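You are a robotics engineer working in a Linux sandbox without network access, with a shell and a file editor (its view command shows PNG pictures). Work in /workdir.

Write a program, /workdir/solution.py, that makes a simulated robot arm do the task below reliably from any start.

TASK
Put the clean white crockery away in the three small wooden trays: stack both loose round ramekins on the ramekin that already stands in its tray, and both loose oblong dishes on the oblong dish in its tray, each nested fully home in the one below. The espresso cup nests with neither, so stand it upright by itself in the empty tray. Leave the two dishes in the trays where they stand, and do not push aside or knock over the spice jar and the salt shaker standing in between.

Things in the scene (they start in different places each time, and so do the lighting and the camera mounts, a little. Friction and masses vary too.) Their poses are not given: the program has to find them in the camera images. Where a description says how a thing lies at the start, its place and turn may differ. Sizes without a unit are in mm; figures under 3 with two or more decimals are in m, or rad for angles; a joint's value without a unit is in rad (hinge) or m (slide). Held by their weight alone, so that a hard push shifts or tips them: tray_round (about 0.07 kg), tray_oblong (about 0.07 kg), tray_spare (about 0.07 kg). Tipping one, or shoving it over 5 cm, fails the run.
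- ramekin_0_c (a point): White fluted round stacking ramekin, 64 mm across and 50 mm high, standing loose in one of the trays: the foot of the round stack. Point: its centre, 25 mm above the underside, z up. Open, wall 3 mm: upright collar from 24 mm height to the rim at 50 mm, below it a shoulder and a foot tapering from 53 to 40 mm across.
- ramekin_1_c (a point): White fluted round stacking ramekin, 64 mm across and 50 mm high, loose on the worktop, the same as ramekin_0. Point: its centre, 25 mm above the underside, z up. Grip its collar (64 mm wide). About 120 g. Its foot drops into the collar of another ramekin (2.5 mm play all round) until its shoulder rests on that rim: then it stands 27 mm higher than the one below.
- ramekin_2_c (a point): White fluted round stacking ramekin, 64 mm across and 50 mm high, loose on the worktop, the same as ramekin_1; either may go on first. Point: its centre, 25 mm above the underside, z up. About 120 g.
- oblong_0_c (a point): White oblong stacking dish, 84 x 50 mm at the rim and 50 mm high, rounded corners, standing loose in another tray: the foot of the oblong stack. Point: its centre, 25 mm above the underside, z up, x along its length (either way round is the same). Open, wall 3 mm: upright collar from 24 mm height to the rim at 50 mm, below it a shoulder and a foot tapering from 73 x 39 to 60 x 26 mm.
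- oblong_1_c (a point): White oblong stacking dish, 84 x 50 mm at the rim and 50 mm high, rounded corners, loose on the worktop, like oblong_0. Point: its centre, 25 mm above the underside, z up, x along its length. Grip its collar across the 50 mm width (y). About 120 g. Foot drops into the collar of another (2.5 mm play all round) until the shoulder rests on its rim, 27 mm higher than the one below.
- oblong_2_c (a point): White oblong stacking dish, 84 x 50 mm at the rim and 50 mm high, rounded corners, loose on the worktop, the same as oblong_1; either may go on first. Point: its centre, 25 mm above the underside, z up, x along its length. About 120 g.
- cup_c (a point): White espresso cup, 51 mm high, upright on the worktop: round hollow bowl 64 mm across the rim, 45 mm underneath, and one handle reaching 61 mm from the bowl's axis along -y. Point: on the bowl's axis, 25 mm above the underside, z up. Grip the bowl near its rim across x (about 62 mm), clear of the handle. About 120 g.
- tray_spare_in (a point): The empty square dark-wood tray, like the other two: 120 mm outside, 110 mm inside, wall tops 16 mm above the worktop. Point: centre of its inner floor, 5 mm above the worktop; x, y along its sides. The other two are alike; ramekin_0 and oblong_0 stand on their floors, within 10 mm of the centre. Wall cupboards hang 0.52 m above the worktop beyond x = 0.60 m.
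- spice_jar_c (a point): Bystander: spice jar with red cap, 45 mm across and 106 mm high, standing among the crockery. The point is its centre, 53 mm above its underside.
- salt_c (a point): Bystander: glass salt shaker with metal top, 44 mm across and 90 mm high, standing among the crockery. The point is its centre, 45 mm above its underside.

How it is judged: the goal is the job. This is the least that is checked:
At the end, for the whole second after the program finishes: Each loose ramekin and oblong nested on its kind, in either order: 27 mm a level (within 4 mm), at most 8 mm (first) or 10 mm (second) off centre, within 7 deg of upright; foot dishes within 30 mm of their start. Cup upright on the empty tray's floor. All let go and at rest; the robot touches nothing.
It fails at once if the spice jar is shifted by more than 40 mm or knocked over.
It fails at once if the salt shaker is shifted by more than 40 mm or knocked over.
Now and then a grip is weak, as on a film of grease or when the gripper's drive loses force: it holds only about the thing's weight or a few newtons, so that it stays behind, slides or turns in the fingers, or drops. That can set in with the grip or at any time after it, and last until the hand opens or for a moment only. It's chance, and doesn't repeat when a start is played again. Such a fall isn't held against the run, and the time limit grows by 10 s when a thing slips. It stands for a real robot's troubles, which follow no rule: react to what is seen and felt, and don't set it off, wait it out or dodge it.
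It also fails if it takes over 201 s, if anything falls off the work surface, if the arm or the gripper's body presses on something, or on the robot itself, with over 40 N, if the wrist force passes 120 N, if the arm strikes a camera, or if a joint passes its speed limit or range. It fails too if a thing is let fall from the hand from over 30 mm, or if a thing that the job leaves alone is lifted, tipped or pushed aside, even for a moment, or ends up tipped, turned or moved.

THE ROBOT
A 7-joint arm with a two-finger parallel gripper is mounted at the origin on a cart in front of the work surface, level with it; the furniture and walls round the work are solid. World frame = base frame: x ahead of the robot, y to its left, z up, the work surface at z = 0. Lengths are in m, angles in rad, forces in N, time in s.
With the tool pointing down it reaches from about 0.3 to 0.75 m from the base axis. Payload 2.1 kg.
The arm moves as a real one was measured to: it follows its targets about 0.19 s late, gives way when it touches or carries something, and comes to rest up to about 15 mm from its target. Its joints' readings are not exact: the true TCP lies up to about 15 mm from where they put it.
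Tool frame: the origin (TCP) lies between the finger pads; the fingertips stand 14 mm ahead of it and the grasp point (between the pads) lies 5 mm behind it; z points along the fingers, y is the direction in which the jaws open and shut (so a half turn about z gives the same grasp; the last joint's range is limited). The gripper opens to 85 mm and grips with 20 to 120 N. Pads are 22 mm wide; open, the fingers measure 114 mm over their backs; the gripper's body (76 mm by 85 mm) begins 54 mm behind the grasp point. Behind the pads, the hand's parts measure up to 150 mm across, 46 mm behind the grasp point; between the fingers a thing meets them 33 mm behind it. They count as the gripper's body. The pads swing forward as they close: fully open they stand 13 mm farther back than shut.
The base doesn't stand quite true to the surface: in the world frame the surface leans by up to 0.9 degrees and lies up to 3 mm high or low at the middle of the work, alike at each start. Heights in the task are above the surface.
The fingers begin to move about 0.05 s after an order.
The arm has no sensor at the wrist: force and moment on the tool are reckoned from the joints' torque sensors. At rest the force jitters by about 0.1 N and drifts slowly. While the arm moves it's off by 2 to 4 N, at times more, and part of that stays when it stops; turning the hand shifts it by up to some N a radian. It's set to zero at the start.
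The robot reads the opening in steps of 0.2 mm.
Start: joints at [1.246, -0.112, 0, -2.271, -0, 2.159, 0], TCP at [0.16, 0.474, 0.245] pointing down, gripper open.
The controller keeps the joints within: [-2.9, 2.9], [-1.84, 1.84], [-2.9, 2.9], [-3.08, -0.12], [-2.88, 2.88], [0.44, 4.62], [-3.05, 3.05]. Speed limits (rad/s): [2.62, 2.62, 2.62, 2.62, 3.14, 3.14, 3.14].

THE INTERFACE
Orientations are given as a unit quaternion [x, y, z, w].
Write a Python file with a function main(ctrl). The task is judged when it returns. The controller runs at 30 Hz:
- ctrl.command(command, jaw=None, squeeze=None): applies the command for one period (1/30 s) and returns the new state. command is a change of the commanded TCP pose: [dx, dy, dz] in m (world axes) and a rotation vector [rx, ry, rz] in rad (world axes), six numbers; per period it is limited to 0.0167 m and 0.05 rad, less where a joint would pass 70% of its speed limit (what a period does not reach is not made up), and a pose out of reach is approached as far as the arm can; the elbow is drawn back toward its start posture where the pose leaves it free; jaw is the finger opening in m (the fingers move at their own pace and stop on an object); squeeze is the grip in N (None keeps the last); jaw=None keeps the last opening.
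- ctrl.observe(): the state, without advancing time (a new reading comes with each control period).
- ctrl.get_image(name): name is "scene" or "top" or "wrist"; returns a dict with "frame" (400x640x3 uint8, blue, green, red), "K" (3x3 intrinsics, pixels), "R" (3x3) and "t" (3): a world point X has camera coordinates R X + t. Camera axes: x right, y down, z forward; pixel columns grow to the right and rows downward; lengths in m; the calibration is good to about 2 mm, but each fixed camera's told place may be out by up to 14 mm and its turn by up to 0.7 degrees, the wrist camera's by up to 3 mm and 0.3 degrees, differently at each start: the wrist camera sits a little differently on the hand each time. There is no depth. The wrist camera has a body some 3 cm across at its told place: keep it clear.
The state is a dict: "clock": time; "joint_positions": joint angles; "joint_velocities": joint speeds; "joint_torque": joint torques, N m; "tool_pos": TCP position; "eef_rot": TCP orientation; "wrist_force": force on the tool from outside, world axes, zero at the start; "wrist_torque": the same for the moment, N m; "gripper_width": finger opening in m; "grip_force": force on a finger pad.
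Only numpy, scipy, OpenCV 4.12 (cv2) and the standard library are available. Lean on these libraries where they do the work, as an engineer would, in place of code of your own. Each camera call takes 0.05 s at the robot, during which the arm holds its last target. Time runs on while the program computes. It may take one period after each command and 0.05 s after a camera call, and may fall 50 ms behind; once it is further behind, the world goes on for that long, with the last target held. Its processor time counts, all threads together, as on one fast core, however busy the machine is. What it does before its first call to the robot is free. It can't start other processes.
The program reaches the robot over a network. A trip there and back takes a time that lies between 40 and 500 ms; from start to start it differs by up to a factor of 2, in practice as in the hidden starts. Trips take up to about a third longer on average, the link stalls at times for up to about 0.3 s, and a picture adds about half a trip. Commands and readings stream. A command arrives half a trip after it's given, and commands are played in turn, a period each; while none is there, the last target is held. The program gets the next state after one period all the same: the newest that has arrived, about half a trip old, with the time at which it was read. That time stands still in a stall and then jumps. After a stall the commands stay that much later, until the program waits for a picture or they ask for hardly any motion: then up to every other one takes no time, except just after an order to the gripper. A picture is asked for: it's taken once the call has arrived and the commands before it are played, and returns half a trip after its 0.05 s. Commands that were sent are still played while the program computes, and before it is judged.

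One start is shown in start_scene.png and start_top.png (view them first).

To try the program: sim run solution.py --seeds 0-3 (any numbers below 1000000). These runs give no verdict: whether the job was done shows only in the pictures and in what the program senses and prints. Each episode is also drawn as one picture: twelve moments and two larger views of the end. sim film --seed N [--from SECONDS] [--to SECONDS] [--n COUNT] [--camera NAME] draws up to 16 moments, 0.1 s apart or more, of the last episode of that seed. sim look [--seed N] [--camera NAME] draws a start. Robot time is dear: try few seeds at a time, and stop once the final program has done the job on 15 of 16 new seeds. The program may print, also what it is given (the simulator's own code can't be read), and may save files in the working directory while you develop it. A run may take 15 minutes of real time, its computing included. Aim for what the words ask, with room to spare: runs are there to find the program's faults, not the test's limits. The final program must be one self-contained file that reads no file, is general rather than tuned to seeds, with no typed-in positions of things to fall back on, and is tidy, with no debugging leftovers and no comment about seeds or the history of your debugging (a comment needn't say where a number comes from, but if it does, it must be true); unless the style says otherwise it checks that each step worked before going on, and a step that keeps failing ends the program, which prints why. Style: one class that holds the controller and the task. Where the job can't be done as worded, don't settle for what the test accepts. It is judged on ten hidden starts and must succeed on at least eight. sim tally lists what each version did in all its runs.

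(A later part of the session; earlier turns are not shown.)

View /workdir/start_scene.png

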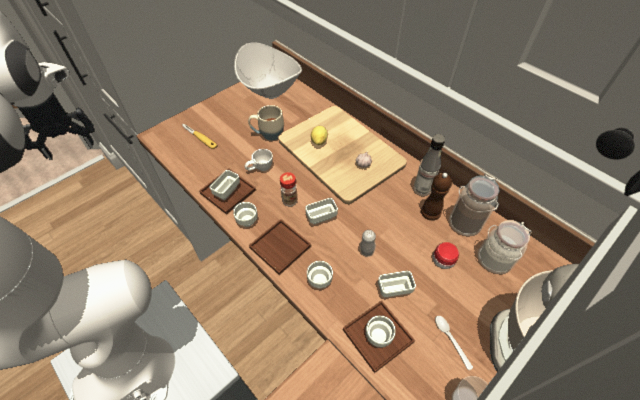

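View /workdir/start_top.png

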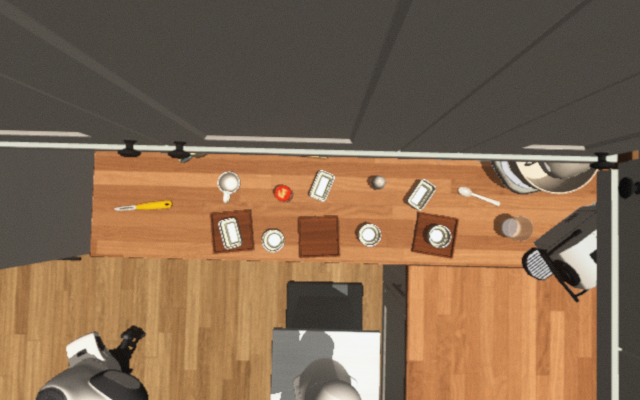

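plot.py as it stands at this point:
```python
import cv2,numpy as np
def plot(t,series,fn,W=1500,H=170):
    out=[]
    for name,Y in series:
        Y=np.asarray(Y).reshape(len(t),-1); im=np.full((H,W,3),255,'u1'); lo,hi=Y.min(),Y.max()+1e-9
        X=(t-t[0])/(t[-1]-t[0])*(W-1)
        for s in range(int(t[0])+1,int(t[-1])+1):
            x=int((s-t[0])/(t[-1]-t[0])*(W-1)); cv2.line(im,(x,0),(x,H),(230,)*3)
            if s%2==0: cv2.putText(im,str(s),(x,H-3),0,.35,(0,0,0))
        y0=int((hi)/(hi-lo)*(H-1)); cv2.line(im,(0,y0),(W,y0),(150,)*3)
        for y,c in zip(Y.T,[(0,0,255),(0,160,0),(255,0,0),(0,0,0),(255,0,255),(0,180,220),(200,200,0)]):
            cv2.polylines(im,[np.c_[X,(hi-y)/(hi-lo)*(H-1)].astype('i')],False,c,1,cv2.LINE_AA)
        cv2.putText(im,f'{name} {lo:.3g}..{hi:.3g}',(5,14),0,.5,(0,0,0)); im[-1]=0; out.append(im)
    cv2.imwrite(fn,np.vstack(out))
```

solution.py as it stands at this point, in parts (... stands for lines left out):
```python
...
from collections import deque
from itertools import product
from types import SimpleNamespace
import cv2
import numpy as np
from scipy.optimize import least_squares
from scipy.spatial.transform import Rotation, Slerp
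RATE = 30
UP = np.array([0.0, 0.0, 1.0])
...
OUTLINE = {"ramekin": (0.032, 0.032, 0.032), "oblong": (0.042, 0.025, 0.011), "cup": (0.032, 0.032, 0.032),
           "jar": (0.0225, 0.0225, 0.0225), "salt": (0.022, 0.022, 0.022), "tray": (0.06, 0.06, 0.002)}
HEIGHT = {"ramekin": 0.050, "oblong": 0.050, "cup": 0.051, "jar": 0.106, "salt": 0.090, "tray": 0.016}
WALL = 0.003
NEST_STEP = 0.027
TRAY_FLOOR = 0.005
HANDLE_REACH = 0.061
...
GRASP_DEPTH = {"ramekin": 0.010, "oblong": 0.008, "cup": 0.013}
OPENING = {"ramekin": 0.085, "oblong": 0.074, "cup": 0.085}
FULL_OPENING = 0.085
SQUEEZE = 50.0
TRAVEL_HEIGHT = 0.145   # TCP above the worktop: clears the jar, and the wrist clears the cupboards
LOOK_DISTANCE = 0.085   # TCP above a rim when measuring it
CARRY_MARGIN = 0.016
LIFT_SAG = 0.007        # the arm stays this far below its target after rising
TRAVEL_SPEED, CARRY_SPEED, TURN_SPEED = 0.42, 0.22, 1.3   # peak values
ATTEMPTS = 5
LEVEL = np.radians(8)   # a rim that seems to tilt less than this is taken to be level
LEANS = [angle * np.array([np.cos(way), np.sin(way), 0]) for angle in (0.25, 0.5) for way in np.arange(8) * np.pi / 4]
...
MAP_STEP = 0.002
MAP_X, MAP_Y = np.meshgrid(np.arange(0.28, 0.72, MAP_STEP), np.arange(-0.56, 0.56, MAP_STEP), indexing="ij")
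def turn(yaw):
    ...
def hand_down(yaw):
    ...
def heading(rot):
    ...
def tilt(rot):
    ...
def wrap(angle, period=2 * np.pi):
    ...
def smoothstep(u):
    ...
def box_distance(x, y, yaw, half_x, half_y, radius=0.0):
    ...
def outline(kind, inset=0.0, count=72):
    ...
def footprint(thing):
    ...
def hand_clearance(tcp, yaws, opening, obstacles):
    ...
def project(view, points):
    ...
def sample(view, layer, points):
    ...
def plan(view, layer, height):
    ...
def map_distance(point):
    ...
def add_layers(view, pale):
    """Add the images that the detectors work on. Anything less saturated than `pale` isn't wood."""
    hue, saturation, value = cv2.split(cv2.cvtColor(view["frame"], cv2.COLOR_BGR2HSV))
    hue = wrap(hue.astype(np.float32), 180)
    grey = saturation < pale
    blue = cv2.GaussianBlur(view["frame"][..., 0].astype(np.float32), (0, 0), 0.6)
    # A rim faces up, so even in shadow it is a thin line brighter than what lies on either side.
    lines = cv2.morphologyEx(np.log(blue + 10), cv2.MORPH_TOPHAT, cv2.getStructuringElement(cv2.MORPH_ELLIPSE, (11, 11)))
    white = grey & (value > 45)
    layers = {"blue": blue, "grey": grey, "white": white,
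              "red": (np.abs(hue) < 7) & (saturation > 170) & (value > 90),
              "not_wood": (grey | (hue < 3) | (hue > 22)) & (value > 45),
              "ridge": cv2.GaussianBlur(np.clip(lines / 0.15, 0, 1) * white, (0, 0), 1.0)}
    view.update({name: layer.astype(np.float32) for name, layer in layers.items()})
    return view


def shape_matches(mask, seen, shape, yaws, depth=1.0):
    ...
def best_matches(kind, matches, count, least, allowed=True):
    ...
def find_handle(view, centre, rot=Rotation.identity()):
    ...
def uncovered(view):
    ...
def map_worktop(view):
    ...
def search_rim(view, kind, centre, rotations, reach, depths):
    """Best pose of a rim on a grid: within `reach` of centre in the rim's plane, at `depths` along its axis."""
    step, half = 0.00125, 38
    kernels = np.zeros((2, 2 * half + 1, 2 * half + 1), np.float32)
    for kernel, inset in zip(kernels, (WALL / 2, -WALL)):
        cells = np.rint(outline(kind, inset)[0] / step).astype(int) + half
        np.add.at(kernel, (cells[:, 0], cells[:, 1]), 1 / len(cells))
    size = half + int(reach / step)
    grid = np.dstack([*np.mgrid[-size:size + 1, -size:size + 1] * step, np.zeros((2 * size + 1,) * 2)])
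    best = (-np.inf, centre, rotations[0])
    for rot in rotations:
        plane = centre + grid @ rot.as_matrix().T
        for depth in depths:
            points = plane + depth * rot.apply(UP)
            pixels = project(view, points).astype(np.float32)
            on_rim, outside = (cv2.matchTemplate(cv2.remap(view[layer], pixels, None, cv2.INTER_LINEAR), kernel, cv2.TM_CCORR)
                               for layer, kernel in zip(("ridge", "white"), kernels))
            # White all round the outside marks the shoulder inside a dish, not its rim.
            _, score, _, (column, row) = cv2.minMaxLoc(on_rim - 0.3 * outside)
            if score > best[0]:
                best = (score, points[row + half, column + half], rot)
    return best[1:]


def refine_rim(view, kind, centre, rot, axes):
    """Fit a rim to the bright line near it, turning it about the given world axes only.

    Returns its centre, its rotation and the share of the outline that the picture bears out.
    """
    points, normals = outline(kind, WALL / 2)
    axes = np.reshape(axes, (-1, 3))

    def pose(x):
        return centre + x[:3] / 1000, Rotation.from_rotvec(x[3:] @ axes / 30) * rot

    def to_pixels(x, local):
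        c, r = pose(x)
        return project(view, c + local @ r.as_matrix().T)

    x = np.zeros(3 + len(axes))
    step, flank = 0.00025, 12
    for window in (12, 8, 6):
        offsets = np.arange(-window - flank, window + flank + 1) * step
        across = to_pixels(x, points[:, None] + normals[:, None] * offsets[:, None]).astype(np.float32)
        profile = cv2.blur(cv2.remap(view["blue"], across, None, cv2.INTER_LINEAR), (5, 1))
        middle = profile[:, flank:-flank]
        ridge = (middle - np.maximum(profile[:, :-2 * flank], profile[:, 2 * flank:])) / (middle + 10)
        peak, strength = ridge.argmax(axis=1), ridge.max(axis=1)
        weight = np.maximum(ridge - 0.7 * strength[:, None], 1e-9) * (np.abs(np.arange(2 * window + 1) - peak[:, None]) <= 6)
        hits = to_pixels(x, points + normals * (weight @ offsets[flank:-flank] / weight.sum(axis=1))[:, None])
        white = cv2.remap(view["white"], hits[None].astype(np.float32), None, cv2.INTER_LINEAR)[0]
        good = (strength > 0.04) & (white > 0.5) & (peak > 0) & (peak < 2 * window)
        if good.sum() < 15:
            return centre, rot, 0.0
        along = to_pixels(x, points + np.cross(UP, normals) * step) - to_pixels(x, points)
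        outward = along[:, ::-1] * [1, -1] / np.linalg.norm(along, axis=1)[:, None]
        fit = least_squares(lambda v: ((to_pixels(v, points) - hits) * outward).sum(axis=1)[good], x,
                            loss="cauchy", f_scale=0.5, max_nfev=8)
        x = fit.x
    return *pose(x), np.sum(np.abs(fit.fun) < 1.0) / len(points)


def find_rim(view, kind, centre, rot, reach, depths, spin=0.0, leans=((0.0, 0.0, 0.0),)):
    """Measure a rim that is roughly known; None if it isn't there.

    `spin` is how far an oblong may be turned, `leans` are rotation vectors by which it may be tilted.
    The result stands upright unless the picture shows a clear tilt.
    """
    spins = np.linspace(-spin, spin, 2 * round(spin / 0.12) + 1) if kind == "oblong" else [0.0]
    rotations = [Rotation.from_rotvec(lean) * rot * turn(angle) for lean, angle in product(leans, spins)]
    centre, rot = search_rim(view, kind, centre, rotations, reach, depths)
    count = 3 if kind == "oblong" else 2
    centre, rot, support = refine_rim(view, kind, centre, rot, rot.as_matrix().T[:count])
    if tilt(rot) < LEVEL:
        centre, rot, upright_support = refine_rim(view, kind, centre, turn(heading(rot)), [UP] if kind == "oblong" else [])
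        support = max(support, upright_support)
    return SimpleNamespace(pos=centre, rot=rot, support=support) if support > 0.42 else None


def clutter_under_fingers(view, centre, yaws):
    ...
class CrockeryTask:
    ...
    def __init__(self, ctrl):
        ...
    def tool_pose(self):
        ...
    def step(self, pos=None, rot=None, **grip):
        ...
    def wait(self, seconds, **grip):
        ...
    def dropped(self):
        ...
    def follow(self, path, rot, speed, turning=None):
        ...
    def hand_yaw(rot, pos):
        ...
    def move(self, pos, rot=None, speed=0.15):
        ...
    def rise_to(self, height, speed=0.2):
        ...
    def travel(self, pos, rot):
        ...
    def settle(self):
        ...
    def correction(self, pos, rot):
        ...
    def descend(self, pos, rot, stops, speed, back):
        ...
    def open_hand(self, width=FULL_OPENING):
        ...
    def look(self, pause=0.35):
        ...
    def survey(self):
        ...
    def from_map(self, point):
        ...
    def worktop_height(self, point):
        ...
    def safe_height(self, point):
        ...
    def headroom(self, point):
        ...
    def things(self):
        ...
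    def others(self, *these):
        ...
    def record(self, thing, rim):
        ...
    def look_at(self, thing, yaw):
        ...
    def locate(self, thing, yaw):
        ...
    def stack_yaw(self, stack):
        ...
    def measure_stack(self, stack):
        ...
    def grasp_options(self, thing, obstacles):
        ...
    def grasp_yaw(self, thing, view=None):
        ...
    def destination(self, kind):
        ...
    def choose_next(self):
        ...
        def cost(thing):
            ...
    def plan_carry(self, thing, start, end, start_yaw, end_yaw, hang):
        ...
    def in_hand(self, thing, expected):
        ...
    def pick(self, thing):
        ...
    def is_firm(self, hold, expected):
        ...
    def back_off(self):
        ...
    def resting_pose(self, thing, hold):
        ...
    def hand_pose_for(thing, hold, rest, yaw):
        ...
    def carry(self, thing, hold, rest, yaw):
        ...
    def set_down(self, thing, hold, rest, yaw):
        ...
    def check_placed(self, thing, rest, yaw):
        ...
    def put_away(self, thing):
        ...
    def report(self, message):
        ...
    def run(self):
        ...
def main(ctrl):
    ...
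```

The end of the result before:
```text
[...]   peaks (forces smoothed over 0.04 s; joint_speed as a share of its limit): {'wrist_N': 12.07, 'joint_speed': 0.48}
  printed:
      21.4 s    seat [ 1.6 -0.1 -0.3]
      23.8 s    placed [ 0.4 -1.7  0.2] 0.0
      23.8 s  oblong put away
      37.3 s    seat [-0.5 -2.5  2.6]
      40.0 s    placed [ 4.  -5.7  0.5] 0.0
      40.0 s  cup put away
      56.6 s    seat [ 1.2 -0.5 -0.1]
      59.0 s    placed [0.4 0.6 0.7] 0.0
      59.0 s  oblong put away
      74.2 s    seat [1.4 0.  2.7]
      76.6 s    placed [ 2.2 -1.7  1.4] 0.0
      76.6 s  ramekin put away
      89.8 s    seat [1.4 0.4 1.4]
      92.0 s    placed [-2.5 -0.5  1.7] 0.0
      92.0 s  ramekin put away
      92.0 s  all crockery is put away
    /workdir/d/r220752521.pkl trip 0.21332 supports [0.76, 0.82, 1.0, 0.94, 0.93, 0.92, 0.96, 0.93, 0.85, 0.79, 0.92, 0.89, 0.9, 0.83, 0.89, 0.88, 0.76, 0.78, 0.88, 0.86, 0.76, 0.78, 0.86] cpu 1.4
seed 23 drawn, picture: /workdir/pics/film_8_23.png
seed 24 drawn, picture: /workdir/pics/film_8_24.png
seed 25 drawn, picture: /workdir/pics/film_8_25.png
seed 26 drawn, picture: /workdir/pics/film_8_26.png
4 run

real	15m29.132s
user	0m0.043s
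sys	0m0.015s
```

```bash
cd /workdir; cat > show.py <<'E'
import pickle,sys
from solution import *
np.set_printoptions(precision=1,suppress=True)
log,ims,calls,pale=pickle.load(open(sys.argv[1],'rb'))
sel=[int(a) for a in sys.argv[2:]] or range(2,len(ims))
out=[]
for i in sel:
    n,im,s=ims[i]; big=len(sel)<=12; k=1.7 if big else 1.1
    o=cv2.resize(im['frame'],None,fx=k,fy=k,interpolation=cv2.INTER_CUBIC)
    for c in calls:
        if c[0]==i:
            print(i,round(s['clock'],1),c[1],'tcp',s['tool_pos']*1e3,'guess',c[2][0]*1e3,None if c[3] is None else (c[3][0]*1e3,Rotation.from_quat(c[3][1]).as_euler('xyz',degrees=True),round(float(c[3][2]),2)),round(c[4],2))
            if c[3]:
                for p in project(im,c[3][0]+Rotation.from_quat(c[3][1]).apply(outline(c[1],.0015,36)[0])): cv2.circle(o,tuple(((p+.5)*k).astype(int)),1,(0,0,255),-1)
    o=o[int(90*k):int(350*k),int(205*k):int(445*k)].copy(); cv2.putText(o,'%d %.1f'%(i,s['clock']),(3,14),0,.5,(0,255,255)); out.append(o)
w=4 if big else 6
while len(out)%w: out.append(out[0]*0)
cv2.imwrite('m.png',np.vstack([np.hstack(out[i:i+w]) for i in range(0,len(out),w)]))
E
python3 show.py d/r221249907.pkl
```

View /workdir/m.png

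```text
2 3.9 ramekin tcp [415.  342.3 169.4] guess [418. 350.  55.] (array([442.3, 335.9,  62.6]), array([ 0.,  0., -0.]), 0.72) 0.05
3 4.8 ramekin tcp [439.1 326.6 151.5] guess [442.3 335.9  62.6] (array([443.6, 335.7,  59.5]), array([0., 0., 0.]), 0.85) 0.06
4 6.7 oblong tcp [469.1  30.8 149.4] guess [466.3  27.9  62.6] (array([465.1,  19.5,  60.5]), array([ 0. ,  0. , -2.3]), 0.88) 0.1
5 8.9 oblong tcp [566.2 -53.5 148.8] guess [569.1 -52.6  55.5] (array([572.4, -55.4,  56.2]), array([ 0. ,  0. , 78.8]), 0.86) 0.1
6 13.8 oblong tcp [579.  -52.9  70. ] guess [581.  -54.9  75.1] (array([581. , -54.1,  73.7]), array([ 0. ,  0. , 78.9]), 0.74) 0.05
7 16.7 oblong tcp [468.4  21.8 123.5] guess [468.   19.7 126.9] (array([467.6,  19.6, 127.2]), array([ 0. ,  0. , -1.9]), 0.69) 0.03
8 22.8 oblong tcp [469.2  23.2 168. ] guess [465.1  19.5  87.5] (array([470.9,  18.1,  87.8]), array([ 0. ,  0. , -2.5]), 0.92) 0.11
9 24.3 ramekin tcp [ 431.5 -130.8  148.9] guess [ 428.5 -133.2   55.5] (array([ 425.3, -137.3,   51.9]), array([ 0. ,  0. , -0.1]), 0.81) 0.06
10 29.0 ramekin tcp [ 430.5 -138.6   63.1] guess [ 433.3 -139.1   71.4] (array([ 429.8, -140.8,   72. ]), array([ 0. ,  0. , -0.2]), 0.67) 0.03
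11 32.9 ramekin tcp [442.1 335.9 119. ] guess [440.  335.8 128.6] (array([439.9, 336. , 128.7]), array([0. , 0. , 0.1]), 0.74) 0.05
12 39.2 ramekin tcp [452.8 336.2 167.9] guess [443.6 335.7  86.5] (array([445.5, 334.3,  89.6]), array([ 0. ,  0. , -0.1]), 0.81) 0.06
13 40.8 ramekin tcp [451.1 200.9 147.6] guess [446.  205.5  56.5] (array([446. , 207.5,  56.5]), array([ 0.,  0., -0.]), 0.85) 0.06
14 45.5 ramekin tcp [450.7 210.4  68.5] guess [453.3 211.5  74.4] (array([448. , 209.1,  72.1]), array([ 0. ,  0. , -0.2]), 0.85) 0.06
15 47.9 ramekin tcp [450.8 342.5 148.8] guess [448.8 341.1 154.7] (array([449.4, 341.3, 154.1]), array([ 0. ,  0. , 33.4]), 0.76) 0.06
16 54.4 ramekin tcp [450.9 334.2 199.9] guess [445.5 334.3 116.6] (array([444.9, 334.8, 116.3]), array([ 0. ,  0. , -0.2]), 0.82) 0.06
17 56.0 oblong tcp [560.8 234.4 151.3] guess [563.4 241.1  57.6] (array([564.9, 238.9,  56.9]), array([ 0. ,  0. , 17.6]), 0.89) 0.1
18 60.6 oblong tcp [569.1 241.7  70.7] guess [571.4 242.1  76.8] (array([569.1, 239.4,  74.8]), array([ 0. ,  0. , 18.2]), 0.64) 0.05
19 63.5 oblong tcp [475.5  20.8 150.9] guess [474.7  17.5 155.1] (array([474.5,  16. , 160.7]), array([18.8, -2.9, -3.3]), 0.62) 0.02
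20 70.5 oblong tcp [473.3  13.1 198.6] guess [470.9  18.1 114.8] (array([469. ,  10.1, 116.6]), array([ 0. ,  0. , -0.8]), 0.88) 0.11
21 71.5 oblong tcp [473.2   6.4 198.1] guess [469.   10.1 116.6] (array([469. ,   9.7, 116.5]), array([ 0. ,  0. , -0.5]), 0.76) 0.11
22 76.5 oblong tcp [472.   10.2 126.3] guess [471.9  10.2 133. ] (array([471.2,   8.3, 129.7]), array([ 0. ,  0. , -0.9]), 0.61) 0.05
23 77.7 oblong tcp [477.6  16.4 149. ] guess [477.1  14.2 154.9] (array([476.3,  12.9, 159.3]), array([16.7, -2.8, -1.4]), 0.62) 0.04
24 84.6 oblong tcp [474.1  12.5 198.7] guess [470.9  18.1 114.8] (array([469.2,  10.2, 116.6]), array([ 0. ,  0. , -2.5]), 0.89) 0.11
25 85.5 oblong tcp [473.5   6.9 198. ] guess [469.2  10.2 116.6] (array([469.1,  10. , 116.7]), array([ 0. ,  0. , -2.3]), 0.78) 0.11
26 90.1 oblong tcp [472.9  10.5 129.4] guess [472.5  10.2 135.1] (array([471.4,   7.3, 135.2]), array([14.3, -2.6, -2.1]), 0.65) 0.04
27 93.7 oblong tcp [474.1   7.4 200.5] guess [469.1  10.  116.7] (array([473.2,   9.5, 115.2]), array([ 0. ,  0. , -2.5]), 0.79) 0.1
28 98.3 oblong tcp [476.8  10.  127.8] guess [476.6  10.1 134. ] (array([472.4,   8. , 131.8]), array([ 0. ,  0. , -2.2]), 0.62) 0.04
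29 99.4 oblong tcp [477.2  15.7 148.5] guess [472.9  13.7 152.8] (array([472.8,  13.7, 152.9]), array([ 0. ,  0. , -1.6]), 0.61) 0.04
30 105.4 oblong tcp [476.5  16.6 198.9] guess [470.9  18.1 114.8] (array([469.5,  10.7, 116.6]), array([ 0. ,  0. , -2.9]), 0.85) 0.11
31 107.7 cup tcp [ 654.7 -293.1  146.4] guess [ 657.1 -294.1   53.7] (array([ 651.1, -297.1,   57.2]), array([   0.,    0., -174.]), 0.83) 0.06
32 112.2 cup tcp [ 656.7 -297.8   67.6] guess [ 658.5 -300.2   78.4] (array([ 657.1, -300.2,   76.5]), array([   0. ,    0. , -173.6]), 0.68) 0.05
33 114.7 cup tcp [ 520.2 -256.2  114.2] guess [ 522.1 -257.6  123.5] (array([ 521.5, -257.5,  124. ]), array([   0. ,    0. , -154.3]), 0.61) 0.06
34 120.9 cup tcp [ 522.2 -262.2  147.8] guess [ 515.9 -261.7   60.4] (array([ 517.4, -262.7,   58.1]), array([   0. ,    0. , -173.9]), 0.93) 0.05
```

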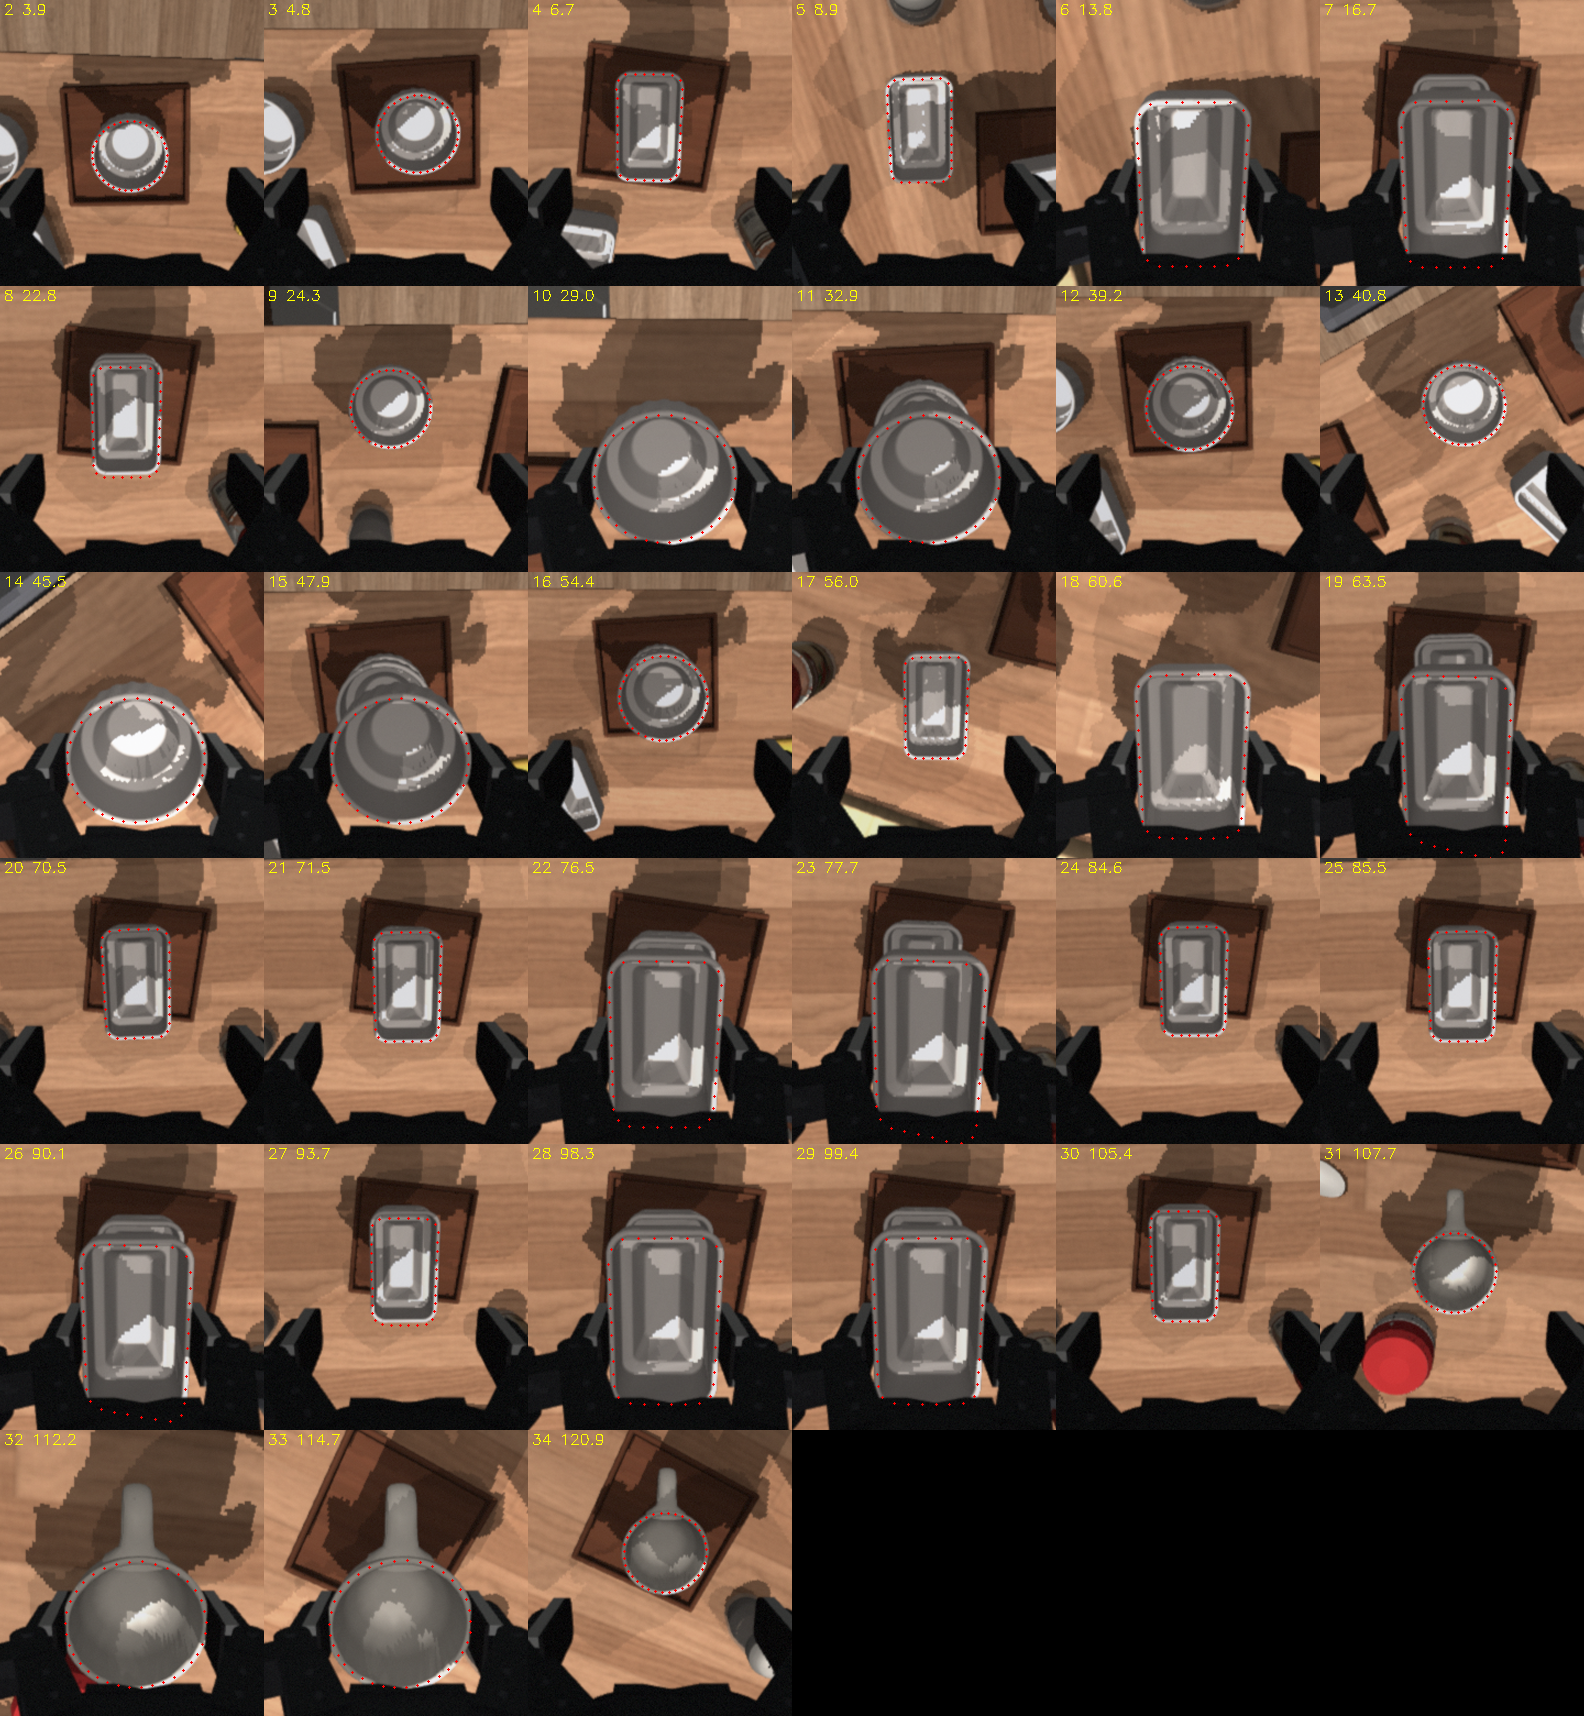

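```bash
cd /workdir; python3 - <<'E'
import pickle
from solution import *
log,ims,calls,pale=pickle.load(open('d/r221249907.pkl','rb'))
out=[]
for i in (6,18,22,28,29,14):
    im=ims[i][1];k=4
    o=cv2.resize(cv2.convertScaleAbs(im['frame'],alpha=1.5),None,fx=k,fy=k,interpolation=cv2.INTER_CUBIC)
    for c in calls:
        if c[0]==i:
            for p in project(im,c[3][0]+Rotation.from_quat(c[3][1]).apply(outline(c[1],.0015,36)[0])): cv2.circle(o,tuple(((p+.5)*k).astype(int)),2,(0,0,255),-1)
    out.append(o[150*k:340*k,258*k:398*k])
cv2.imwrite('m.png',np.vstack([np.hstack(out[:3]),np.hstack(out[3:])]))
E
python3 show.py d/r220785762.pkl 7 8 9 10 | cut -c1-220; cp m.png m2.png
```

```bash
cd /workdir; python3 - <<'E'
import pickle
from solution import *
log,ims,calls,pale=pickle.load(open('d/r221249907.pkl','rb'))
out=[]
for i in (6,18,22,28,29,14):
    im=ims[i][1];k=4
    o=cv2.resize(cv2.convertScaleAbs(im['frame'],alpha=1.5),None,fx=k,fy=k,interpolation=cv2.INTER_CUBIC)
    for c in calls:
        if c[0]==i:
            for p in project(im,c[3][0]+Rotation.from_quat(c[3][1]).apply(outline(c[1],.0015,36)[0])): cv2.circle(o,tuple(((p+.5)*k).astype(int)),2,(0,0,255),-1)
    out.append(o[150*k:340*k,258*k:398*k])
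cv2.imwrite('m3.png',np.vstack([np.hstack(out[:3]),np.hstack(out[3:])]))
E
```

View /workdir/m3.png

View /workdir/m2.png

```text
7 22.1 cup tcp [ 448.5 -372.7  147.4] guess [ 440.4 -371.1   63. ] (array([ 443.6, -369.1,   59.8]), array([0. , 0. , 6.1]), 0.92) 0.05
8 23.7 ramekin tcp [ 532.1 -249.   151.6] guess [ 532.5 -254.3   57.5] (array([ 530.3, -258.7,   57.9]), array([0., 0., 0.]), 0.85) 0.06
9 28.5 ramekin tcp [ 534.8 -262.3   69.8] guess [ 537.6 -262.8   77.9] (array([ 536. , -260.9,   76.8]), array([0. , 0. , 0.2]), 0.88) 0.05
10 32.4 ramekin tcp [ 536.1 -261.6  150.4] guess [ 530.3 -258.7   57.9] (array([ 531.4, -259.6,   57.7]), array([0. , 0. , 0.1]), 0.86) 0.06
```

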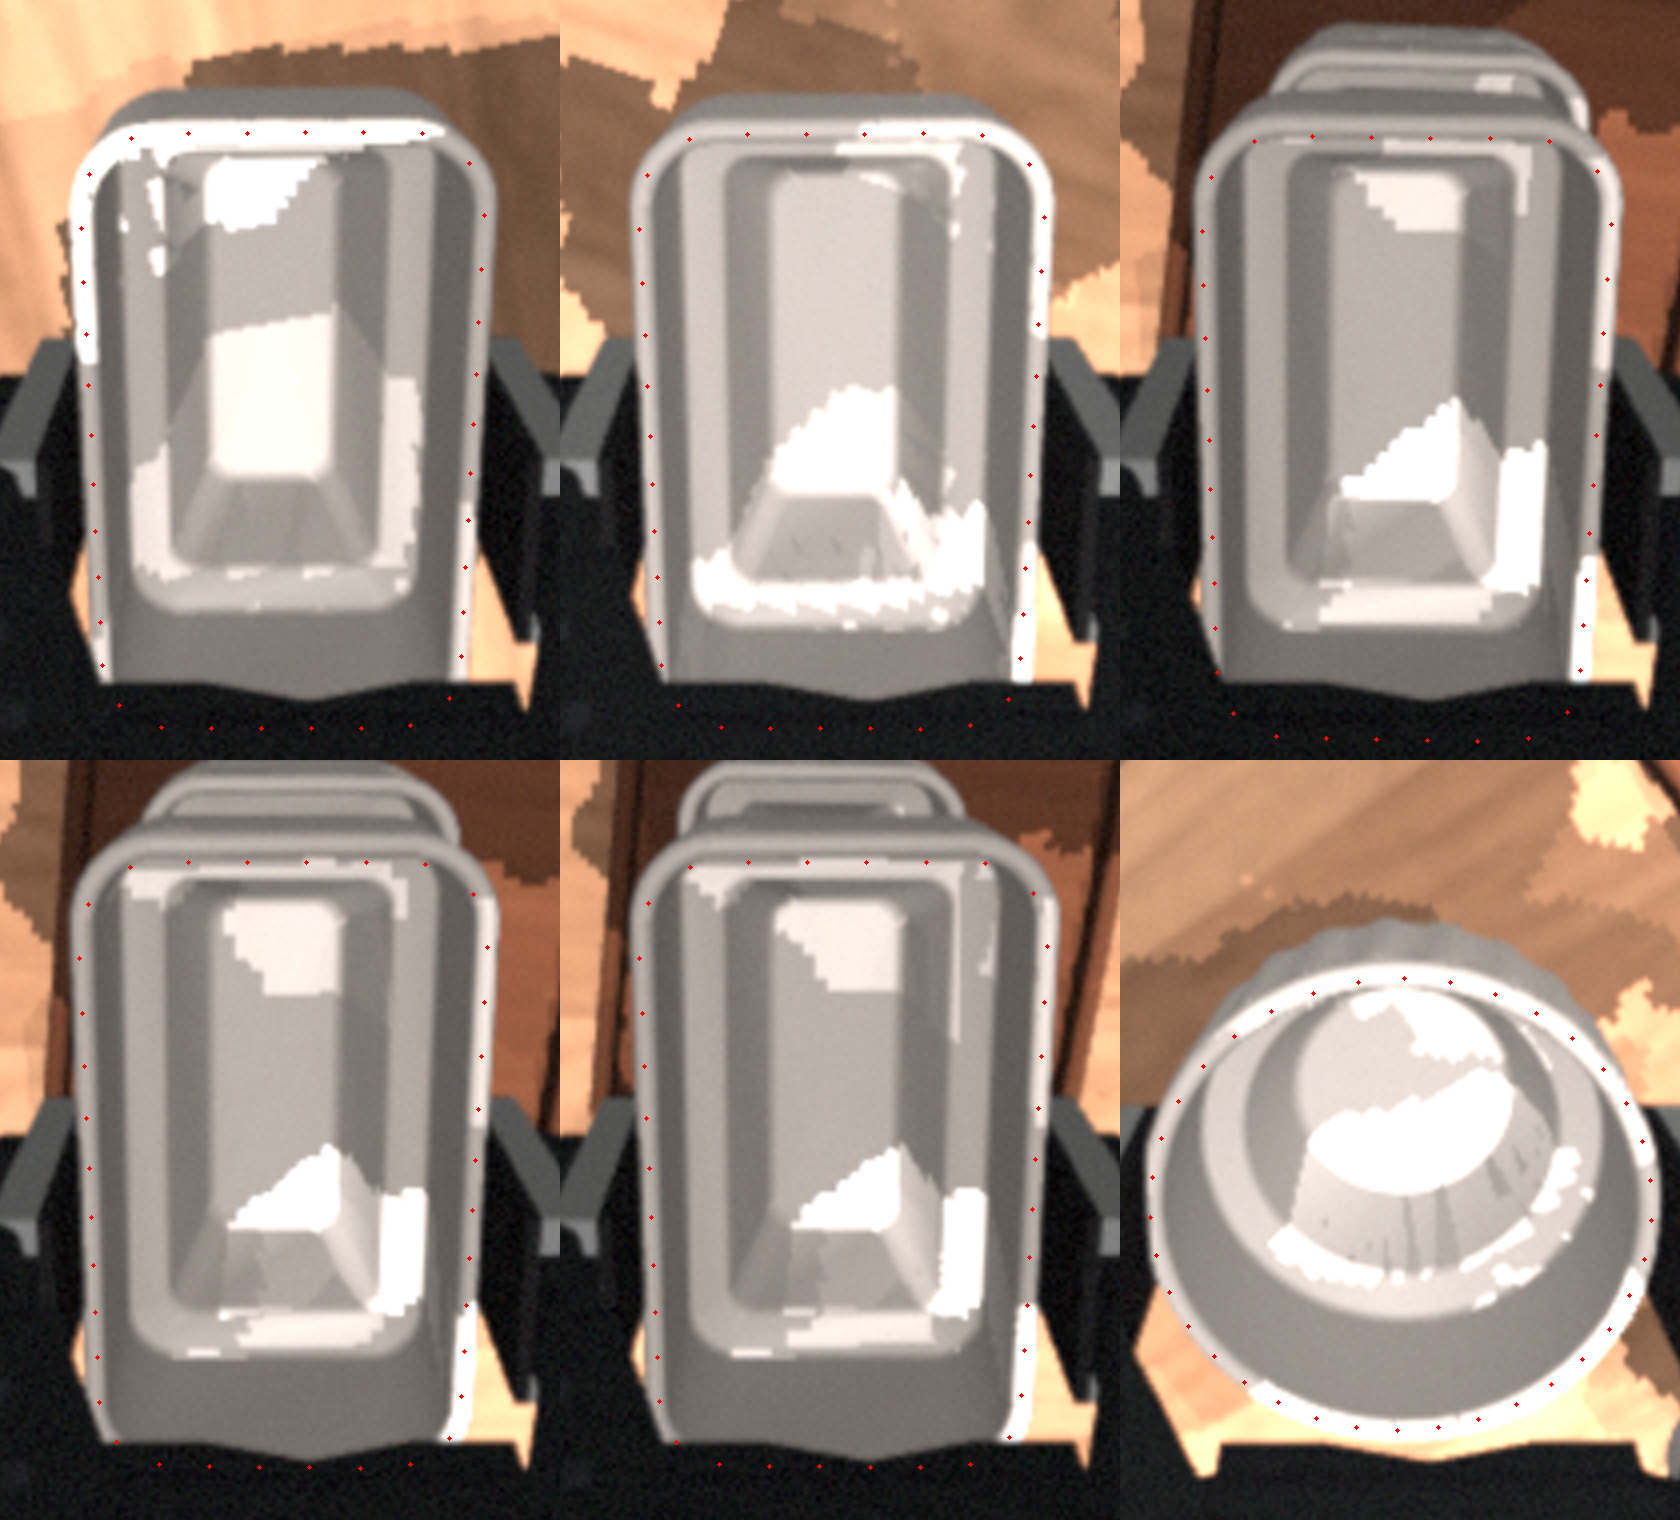

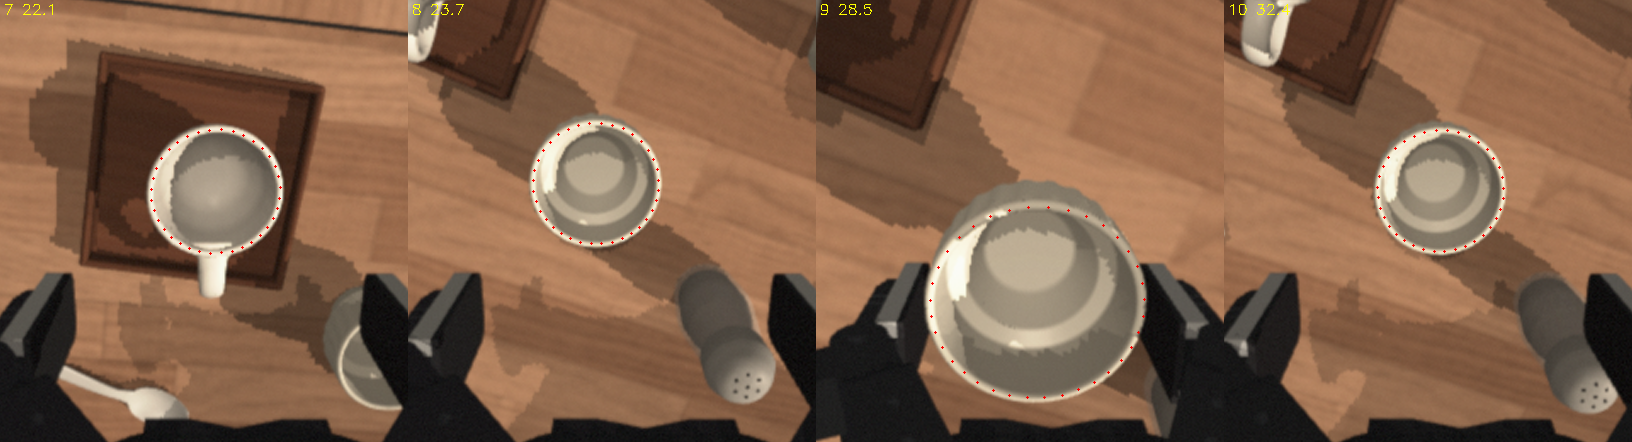

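```bash
cd /workdir; cat > lg.py <<'E'
import pickle,sys,numpy as np
from plot import plot
log,ims,calls,pale=pickle.load(open(sys.argv[1],'rb'))
if len(sys.argv)>2: log=[l for l in log if float(sys.argv[2])<l[2]['clock']<float(sys.argv[3])]
g=lambda k:np.array([l[2][k] for l in log]);P=np.array([l[0] for l in log])
plot(g('clock'),[('e',np.clip((g('tool_pos')-P)*1e3,-15,15)),('F',g('wrist_force')),('z',np.c_[P[:,2],g('tool_pos')[:,2]]),('xy',g('tool_pos')[:,:2]),('w',g('gripper_width')),('gf',g('grip_force'))],'m2.png',H=150)
E
python3 lg.py d/r220785762.pkl 20 50
python3 - <<'E'
s=open('solution.py').read()
s=s.replace('''    layers = {"blue": blue, "grey": grey, "white": white,''','''    ridge = cv2.GaussianBlur(np.clip(lines / 0.15, 0, 1) * white, (0, 0), 1.0)
    layers = {"blue": blue, "grey": grey, "white": white, "ridge": ridge, "inner": 0.3 * white + 0.35 * ridge,''')
s=s.replace(''' & (value > 45),
              "ridge": cv2.GaussianBlur(np.clip(lines / 0.15, 0, 1) * white, (0, 0), 1.0)}''',''' & (value > 45)}''')
s=s.replace('(WALL / 2, -WALL)','(WALL / 2, -0.0025)').replace('zip(("ridge", "white"), kernels)','zip(("ridge", "inner"), kernels)').replace("on_rim - 0.3 * outside","on_rim - outside")
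s=s.replace("# White all round the outside marks the shoulder inside a dish, not its rim.","# More white or another line just outside marks the shoulder inside a dish, not its rim.")
s=s.replace('''        peak, strength = ridge.argmax(axis=1), ridge.max(axis=1)
''','''        # Where the outer wall shows, the rim merges with the inside: go by its outer edge there.
        edge = (profile[:, flank + 3:3 - flank] - profile[:, flank + 9:9 - flank]) / (middle + 10)
        ridge[near_side] = edge[near_side]
        peak, strength = ridge.argmax(axis=1), ridge.max(axis=1)
''')
s=s.replace('''    x = np.zeros(3 + len(axes))
''','''    to_camera = rot.inv().apply(-view["R"].T @ view["t"] - centre) - points
    near_side = (to_camera * normals).sum(axis=1) > 0.1 * to_camera[:, 2]
    x = np.zeros(3 + len(axes))
''')
s=s.replace("leans=((0.0, 0.0, 0.0),)):","leans=((0.0, 0.0, 0.0),), hinge=None):")
s=s.replace('''    count = 3 if kind == "oblong" else 2
    centre, rot, support = refine_rim(view, kind, centre, rot, rot.as_matrix().T[:count])
''','''    spin_axis = [rot.apply(UP)] if kind == "oblong" else []
    tilt_axes = list(rot.as_matrix().T[:2]) if hinge is None else [hinge]
    centre, rot, support = refine_rim(view, kind, centre, rot, tilt_axes + spin_axis)
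''').replace('''turn(heading(rot)), [UP] if kind == "oblong" else [])''','''turn(heading(rot)), spin_axis and [UP])''')
s=s.replace('''    The result stands upright''','''    Between the pads it can tilt only about the axis `hinge`. The result stands upright''')
open('solution.py','w').write(s)
E
cat > a6.py <<'E'
import pickle,glob,sys
import solution as S
from solution import *
np.set_printoptions(precision=1,suppress=True)
sup={}
for f in sorted(glob.glob('d/r*.pkl')):
    log,ims,calls,pale=pickle.load(open(f,'rb'))
    for c in calls:
        n,im,s=ims[c[0]]; v=add_layers(dict(im),pale); held=s['gripper_width']<.07
        if c[1]!='oblong' and not held: continue
        R=Rotation.from_quat(s['eef_rot'])
        if held:
            a=list(c[2]); a[1]=turn(heading(a[1]))
            r=find_rim(v,c[1],*a,hinge=R.apply([0,1,0]))
            raw=refine_rim(v,c[1],r.pos,r.rot,[R.apply([0,1,0])])
            print(f[-8:],c[0],c[1],'old',R.inv().apply(c[3][0]-s['tool_pos'])*1e3,'new',R.inv().apply(r.pos-s['tool_pos'])*1e3,'%.1f %.2f pitch %.1f'%(np.degrees(tilt(r.rot)),r.support,np.degrees(raw[1].apply(UP)@R.apply([1,0,0]))))
        else:
            for rad in (.009,.010,.011,.012,.013,.014):
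                S.OUTLINE['oblong']=(.042,.025,rad); sup.setdefault(rad,[]).append(refine_rim(v,'oblong',c[3][0],Rotation.from_quat(c[3][1]),[UP])[2])
            S.OUTLINE['oblong']=(.042,.025,.011)
print({k:round(np.mean(v),3) for k,v in sup.items()})
E
python3 a6.py
```

View /workdir/m2.png

```text
0983.pkl 5 ramekin old [-0.7 -0.6 -6.4] new [-0.8 -0.5 -6.5] 0.0 0.96 pitch -2.5
0983.pkl 6 ramekin old [-0.5 -1.4 -6.6] new [-0.8 -1.  -6.8] 0.0 0.92 pitch -1.9
0983.pkl 9 ramekin old [-0.3 -0.6 -6.2] new [-0.2 -0.5 -6.1] 0.0 0.94 pitch -2.1
0983.pkl 10 ramekin old [ 0.3 -0.8 -6.4] new [ 0.5 -0.8 -6.2] 0.0 0.94 pitch -2.8
0983.pkl 13 cup old [ -3.8   0.3 -12.3] new [ -2.2  -0.1 -10.4] 0.0 0.49 pitch -1.6
0983.pkl 14 cup old [-2.8 -1.7 -8.2] new [ -3.   -1.5 -11.5] 0.0 0.57 pitch -0.3
0983.pkl 17 oblong old [-0.9 -0.5 -0.4] new [-0.5 -0.5 -1.4] 0.0 0.97 pitch -2.1
0983.pkl 18 oblong old [ 0.5 -0.6 -1.8] new [ 0.1 -0.6 -2.1] 0.0 0.94 pitch -2.6
0983.pkl 21 oblong old [-1.2 -0.4 -3.3] new [-0.8 -0.4 -2.8] 0.0 0.96 pitch 0.2
0983.pkl 22 oblong old [-1.6 -2.  -3.5] new [-1.4 -2.  -3.4] 0.0 0.86 pitch 0.0
2521.pkl 6 oblong old [ 0.7  0.7 -3.4] new [ 1.8  0.8 -2.7] 0.0 0.90 pitch 1.9
2521.pkl 7 oblong old [-0.5  1.7 -2.4] new [-0.8  1.7 -2.7] 0.0 0.94 pitch 1.8
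2521.pkl 10 cup old [ -3.8   0.8 -10.7] new [ -3.6   0.8 -10.5] 0.0 0.72 pitch -3.1
2521.pkl 11 cup old [ -5.    0.2 -11.4] new [ -4.8   0.2 -11.2] 0.0 0.78 pitch -3.7
2521.pkl 14 oblong old [ 1.6  0.7 -4.5] new [ 1.9  0.7 -4.3] 0.0 0.89 pitch -1.0
2521.pkl 15 oblong old [-0.5  2.2 -4.2] new [-0.3  2.2 -4.1] 0.0 0.92 pitch -1.2
2521.pkl 18 ramekin old [ 4.8  0.8 -5.8] new [ 3.7  0.7 -6.9] 0.0 0.90 pitch -1.8
2521.pkl 19 ramekin old [ 4.9 -0.3 -5.8] new [ 4.6 -0.3 -6.1] 0.0 0.93 pitch -1.8
2521.pkl 22 ramekin old [ 1.9  0.8 -6.8] new [ 0.6  0.6 -8.2] 0.0 0.83 pitch -1.8
2521.pkl 23 ramekin old [ 1.8  0.8 -6.7] new [ 1.4  0.7 -7.1] 0.0 0.89 pitch -2.2
5762.pkl 5 cup old [ -1.6  -0.8 -13.1] new [ -0.9  -0.9 -12.2] 0.0 0.74 pitch -3.3
5762.pkl 6 cup old [ -3.3   1.2 -12.5] new [ -3.2   1.2 -12.4] 0.0 0.60 pitch -6.0
5762.pkl 9 ramekin old [ 1.7 -0.9 -7. ] new [ 2.2 -0.9 -6.4] 0.0 0.96 pitch -2.3
5762.pkl 11 ramekin old [ 0.1 -1.  -9.3] new [ 0.6 -0.6 -8.3] 0.0 0.81 pitch -3.8
5762.pkl 12 ramekin old [-1.6 -3.5 -8.7] new [-1.3 -3.5 -8.3] 0.0 0.74 pitch -3.4
5762.pkl 15 ramekin old [-2.4 -0.1 -9.9] new [-2.  -0.  -9.7] 0.0 0.71 pitch -3.2
5762.pkl 16 ramekin old [-1.3 -0.7 -8.7] new [-0.6 -1.  -7.9] 0.0 0.65 pitch -3.4
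5762.pkl 19 oblong old [ 0.5 -0.4 -8.8] new [-0.7 -0.4 -8.9] 0.0 0.76 pitch -0.8
5762.pkl 20 oblong old [-2.  -0.5 -9.4] new [-1.6 -0.5 -9.8] 0.0 0.58 pitch -0.3
5762.pkl 23 oblong old [-2.  -0.5 -5.2] new [-4.8 -0.6 -4.1] 0.0 0.82 pitch -4.4
5762.pkl 24 oblong old [-2.2 -1.5 -5.1] new [-1.6 -1.5 -4.7] 0.0 0.78 pitch -0.3
6415.pkl 6 oblong old [ 2.8  2.2 -3.2] new [ 3.5  2.2 -2.7] 0.0 0.75 pitch 3.0
6415.pkl 7 oblong old [ 4.1  2.  -3.3] new [ 4.2  2.  -3.2] 0.0 0.72 pitch 2.1
6415.pkl 10 cup old [ -2.5   1.3 -11.1] new [ -2.5   1.5 -10.9] 0.0 0.74 pitch -6.5
6415.pkl 11 cup old [ -4.3   1.1 -10.7] new [ -4.1   1.2 -10.6] 0.0 0.78 pitch -6.2
6415.pkl 14 ramekin old [-0.9  1.1 -8.3] new [-1.5  1.3 -8.8] 0.0 0.88 pitch -2.9
6415.pkl 15 ramekin old [-2.8  4.7 -6.8] new [-2.8  4.7 -6.8] 0.0 0.93 pitch -0.8
6415.pkl 18 ramekin old [-0.5  1.6 -5.5] new [-0.7  1.5 -5.7] 0.0 0.79 pitch -2.8
6415.pkl 19 ramekin old [ 0.4  2.1 -8.2] new [ 0.6  1.9 -8. ] 0.0 0.96 pitch -1.4
6415.pkl 22 oblong old [-1.2  1.5 -4.4] new [-0.8  1.4 -4.4] 0.0 0.69 pitch -1.0
6415.pkl 23 oblong old [ 0.2  0.4 -5.2] new [-0.4  0.3 -5. ] 0.0 0.76 pitch -2.0
9907.pkl 6 oblong old [-0.7  2.2 -3.7] new [-0.5  2.2 -3.7] 0.0 0.74 pitch -0.1
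9907.pkl 7 oblong old [-0.9  2.2 -3.8] new [-0.1  2.2 -3.7] 0.0 0.72 pitch -0.3
9907.pkl 10 ramekin old [-0.6  2.2 -8.9] new [-1.1  2.2 -9.3] 0.0 0.82 pitch -1.3
9907.pkl 11 ramekin old [-2.2 -0.2 -9.7] new [ -2.5  -0.1 -10. ] 0.0 0.85 pitch -1.7
9907.pkl 14 ramekin old [-1.5  2.6 -3.7] new [-1.5  2.8 -3.8] 0.0 0.90 pitch -2.1
9907.pkl 15 ramekin old [-1.5  1.1 -5.3] new [-2.1  1.5 -6.2] 0.0 0.82 pitch -2.8
9907.pkl 18 oblong old [-0.6  2.2 -4.1] new [-0.8  2.2 -4. ] 0.0 0.72 pitch -2.1
9907.pkl 19 oblong old [-0.7  4.8 -9.8] new [-0.7  3.2 -4.2] 0.0 0.72 pitch -2.6
9907.pkl 22 oblong old [-0.7  2.  -3.3] new [-1.7  1.9 -3.3] 0.0 0.71 pitch -1.4
9907.pkl 23 oblong old [ -1.2   3.7 -10.3] new [-1.4  2.3 -5.7] 0.0 0.72 pitch -1.7
9907.pkl 26 oblong old [-1.3  3.3 -5.7] new [-1.9  2.2 -2. ] 0.0 0.72 pitch -1.6
9907.pkl 28 oblong old [-4.3  2.2 -4. ] new [-6.   2.2 -3.9] 0.0 0.72 pitch -2.2
9907.pkl 29 oblong old [-4.3  2.2 -4.4] new [-6.   2.2 -4.4] 0.0 0.72 pitch -2.0
9907.pkl 32 cup old [ 0.3  2.4 -8.9] new [ 0.6  2.5 -8.5] 0.0 0.69 pitch -0.4
9907.pkl 33 cup old [ 0.7  1.4 -9.9] new [ 1.3  1.6 -9.4] 0.0 0.60 pitch -0.2
{0.009: np.float64(0.894), 0.01: np.float64(0.909), 0.011: np.float64(0.909), 0.012: np.float64(0.899), 0.013: np.float64(0.875), 0.014: np.float64(0.824)}
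```

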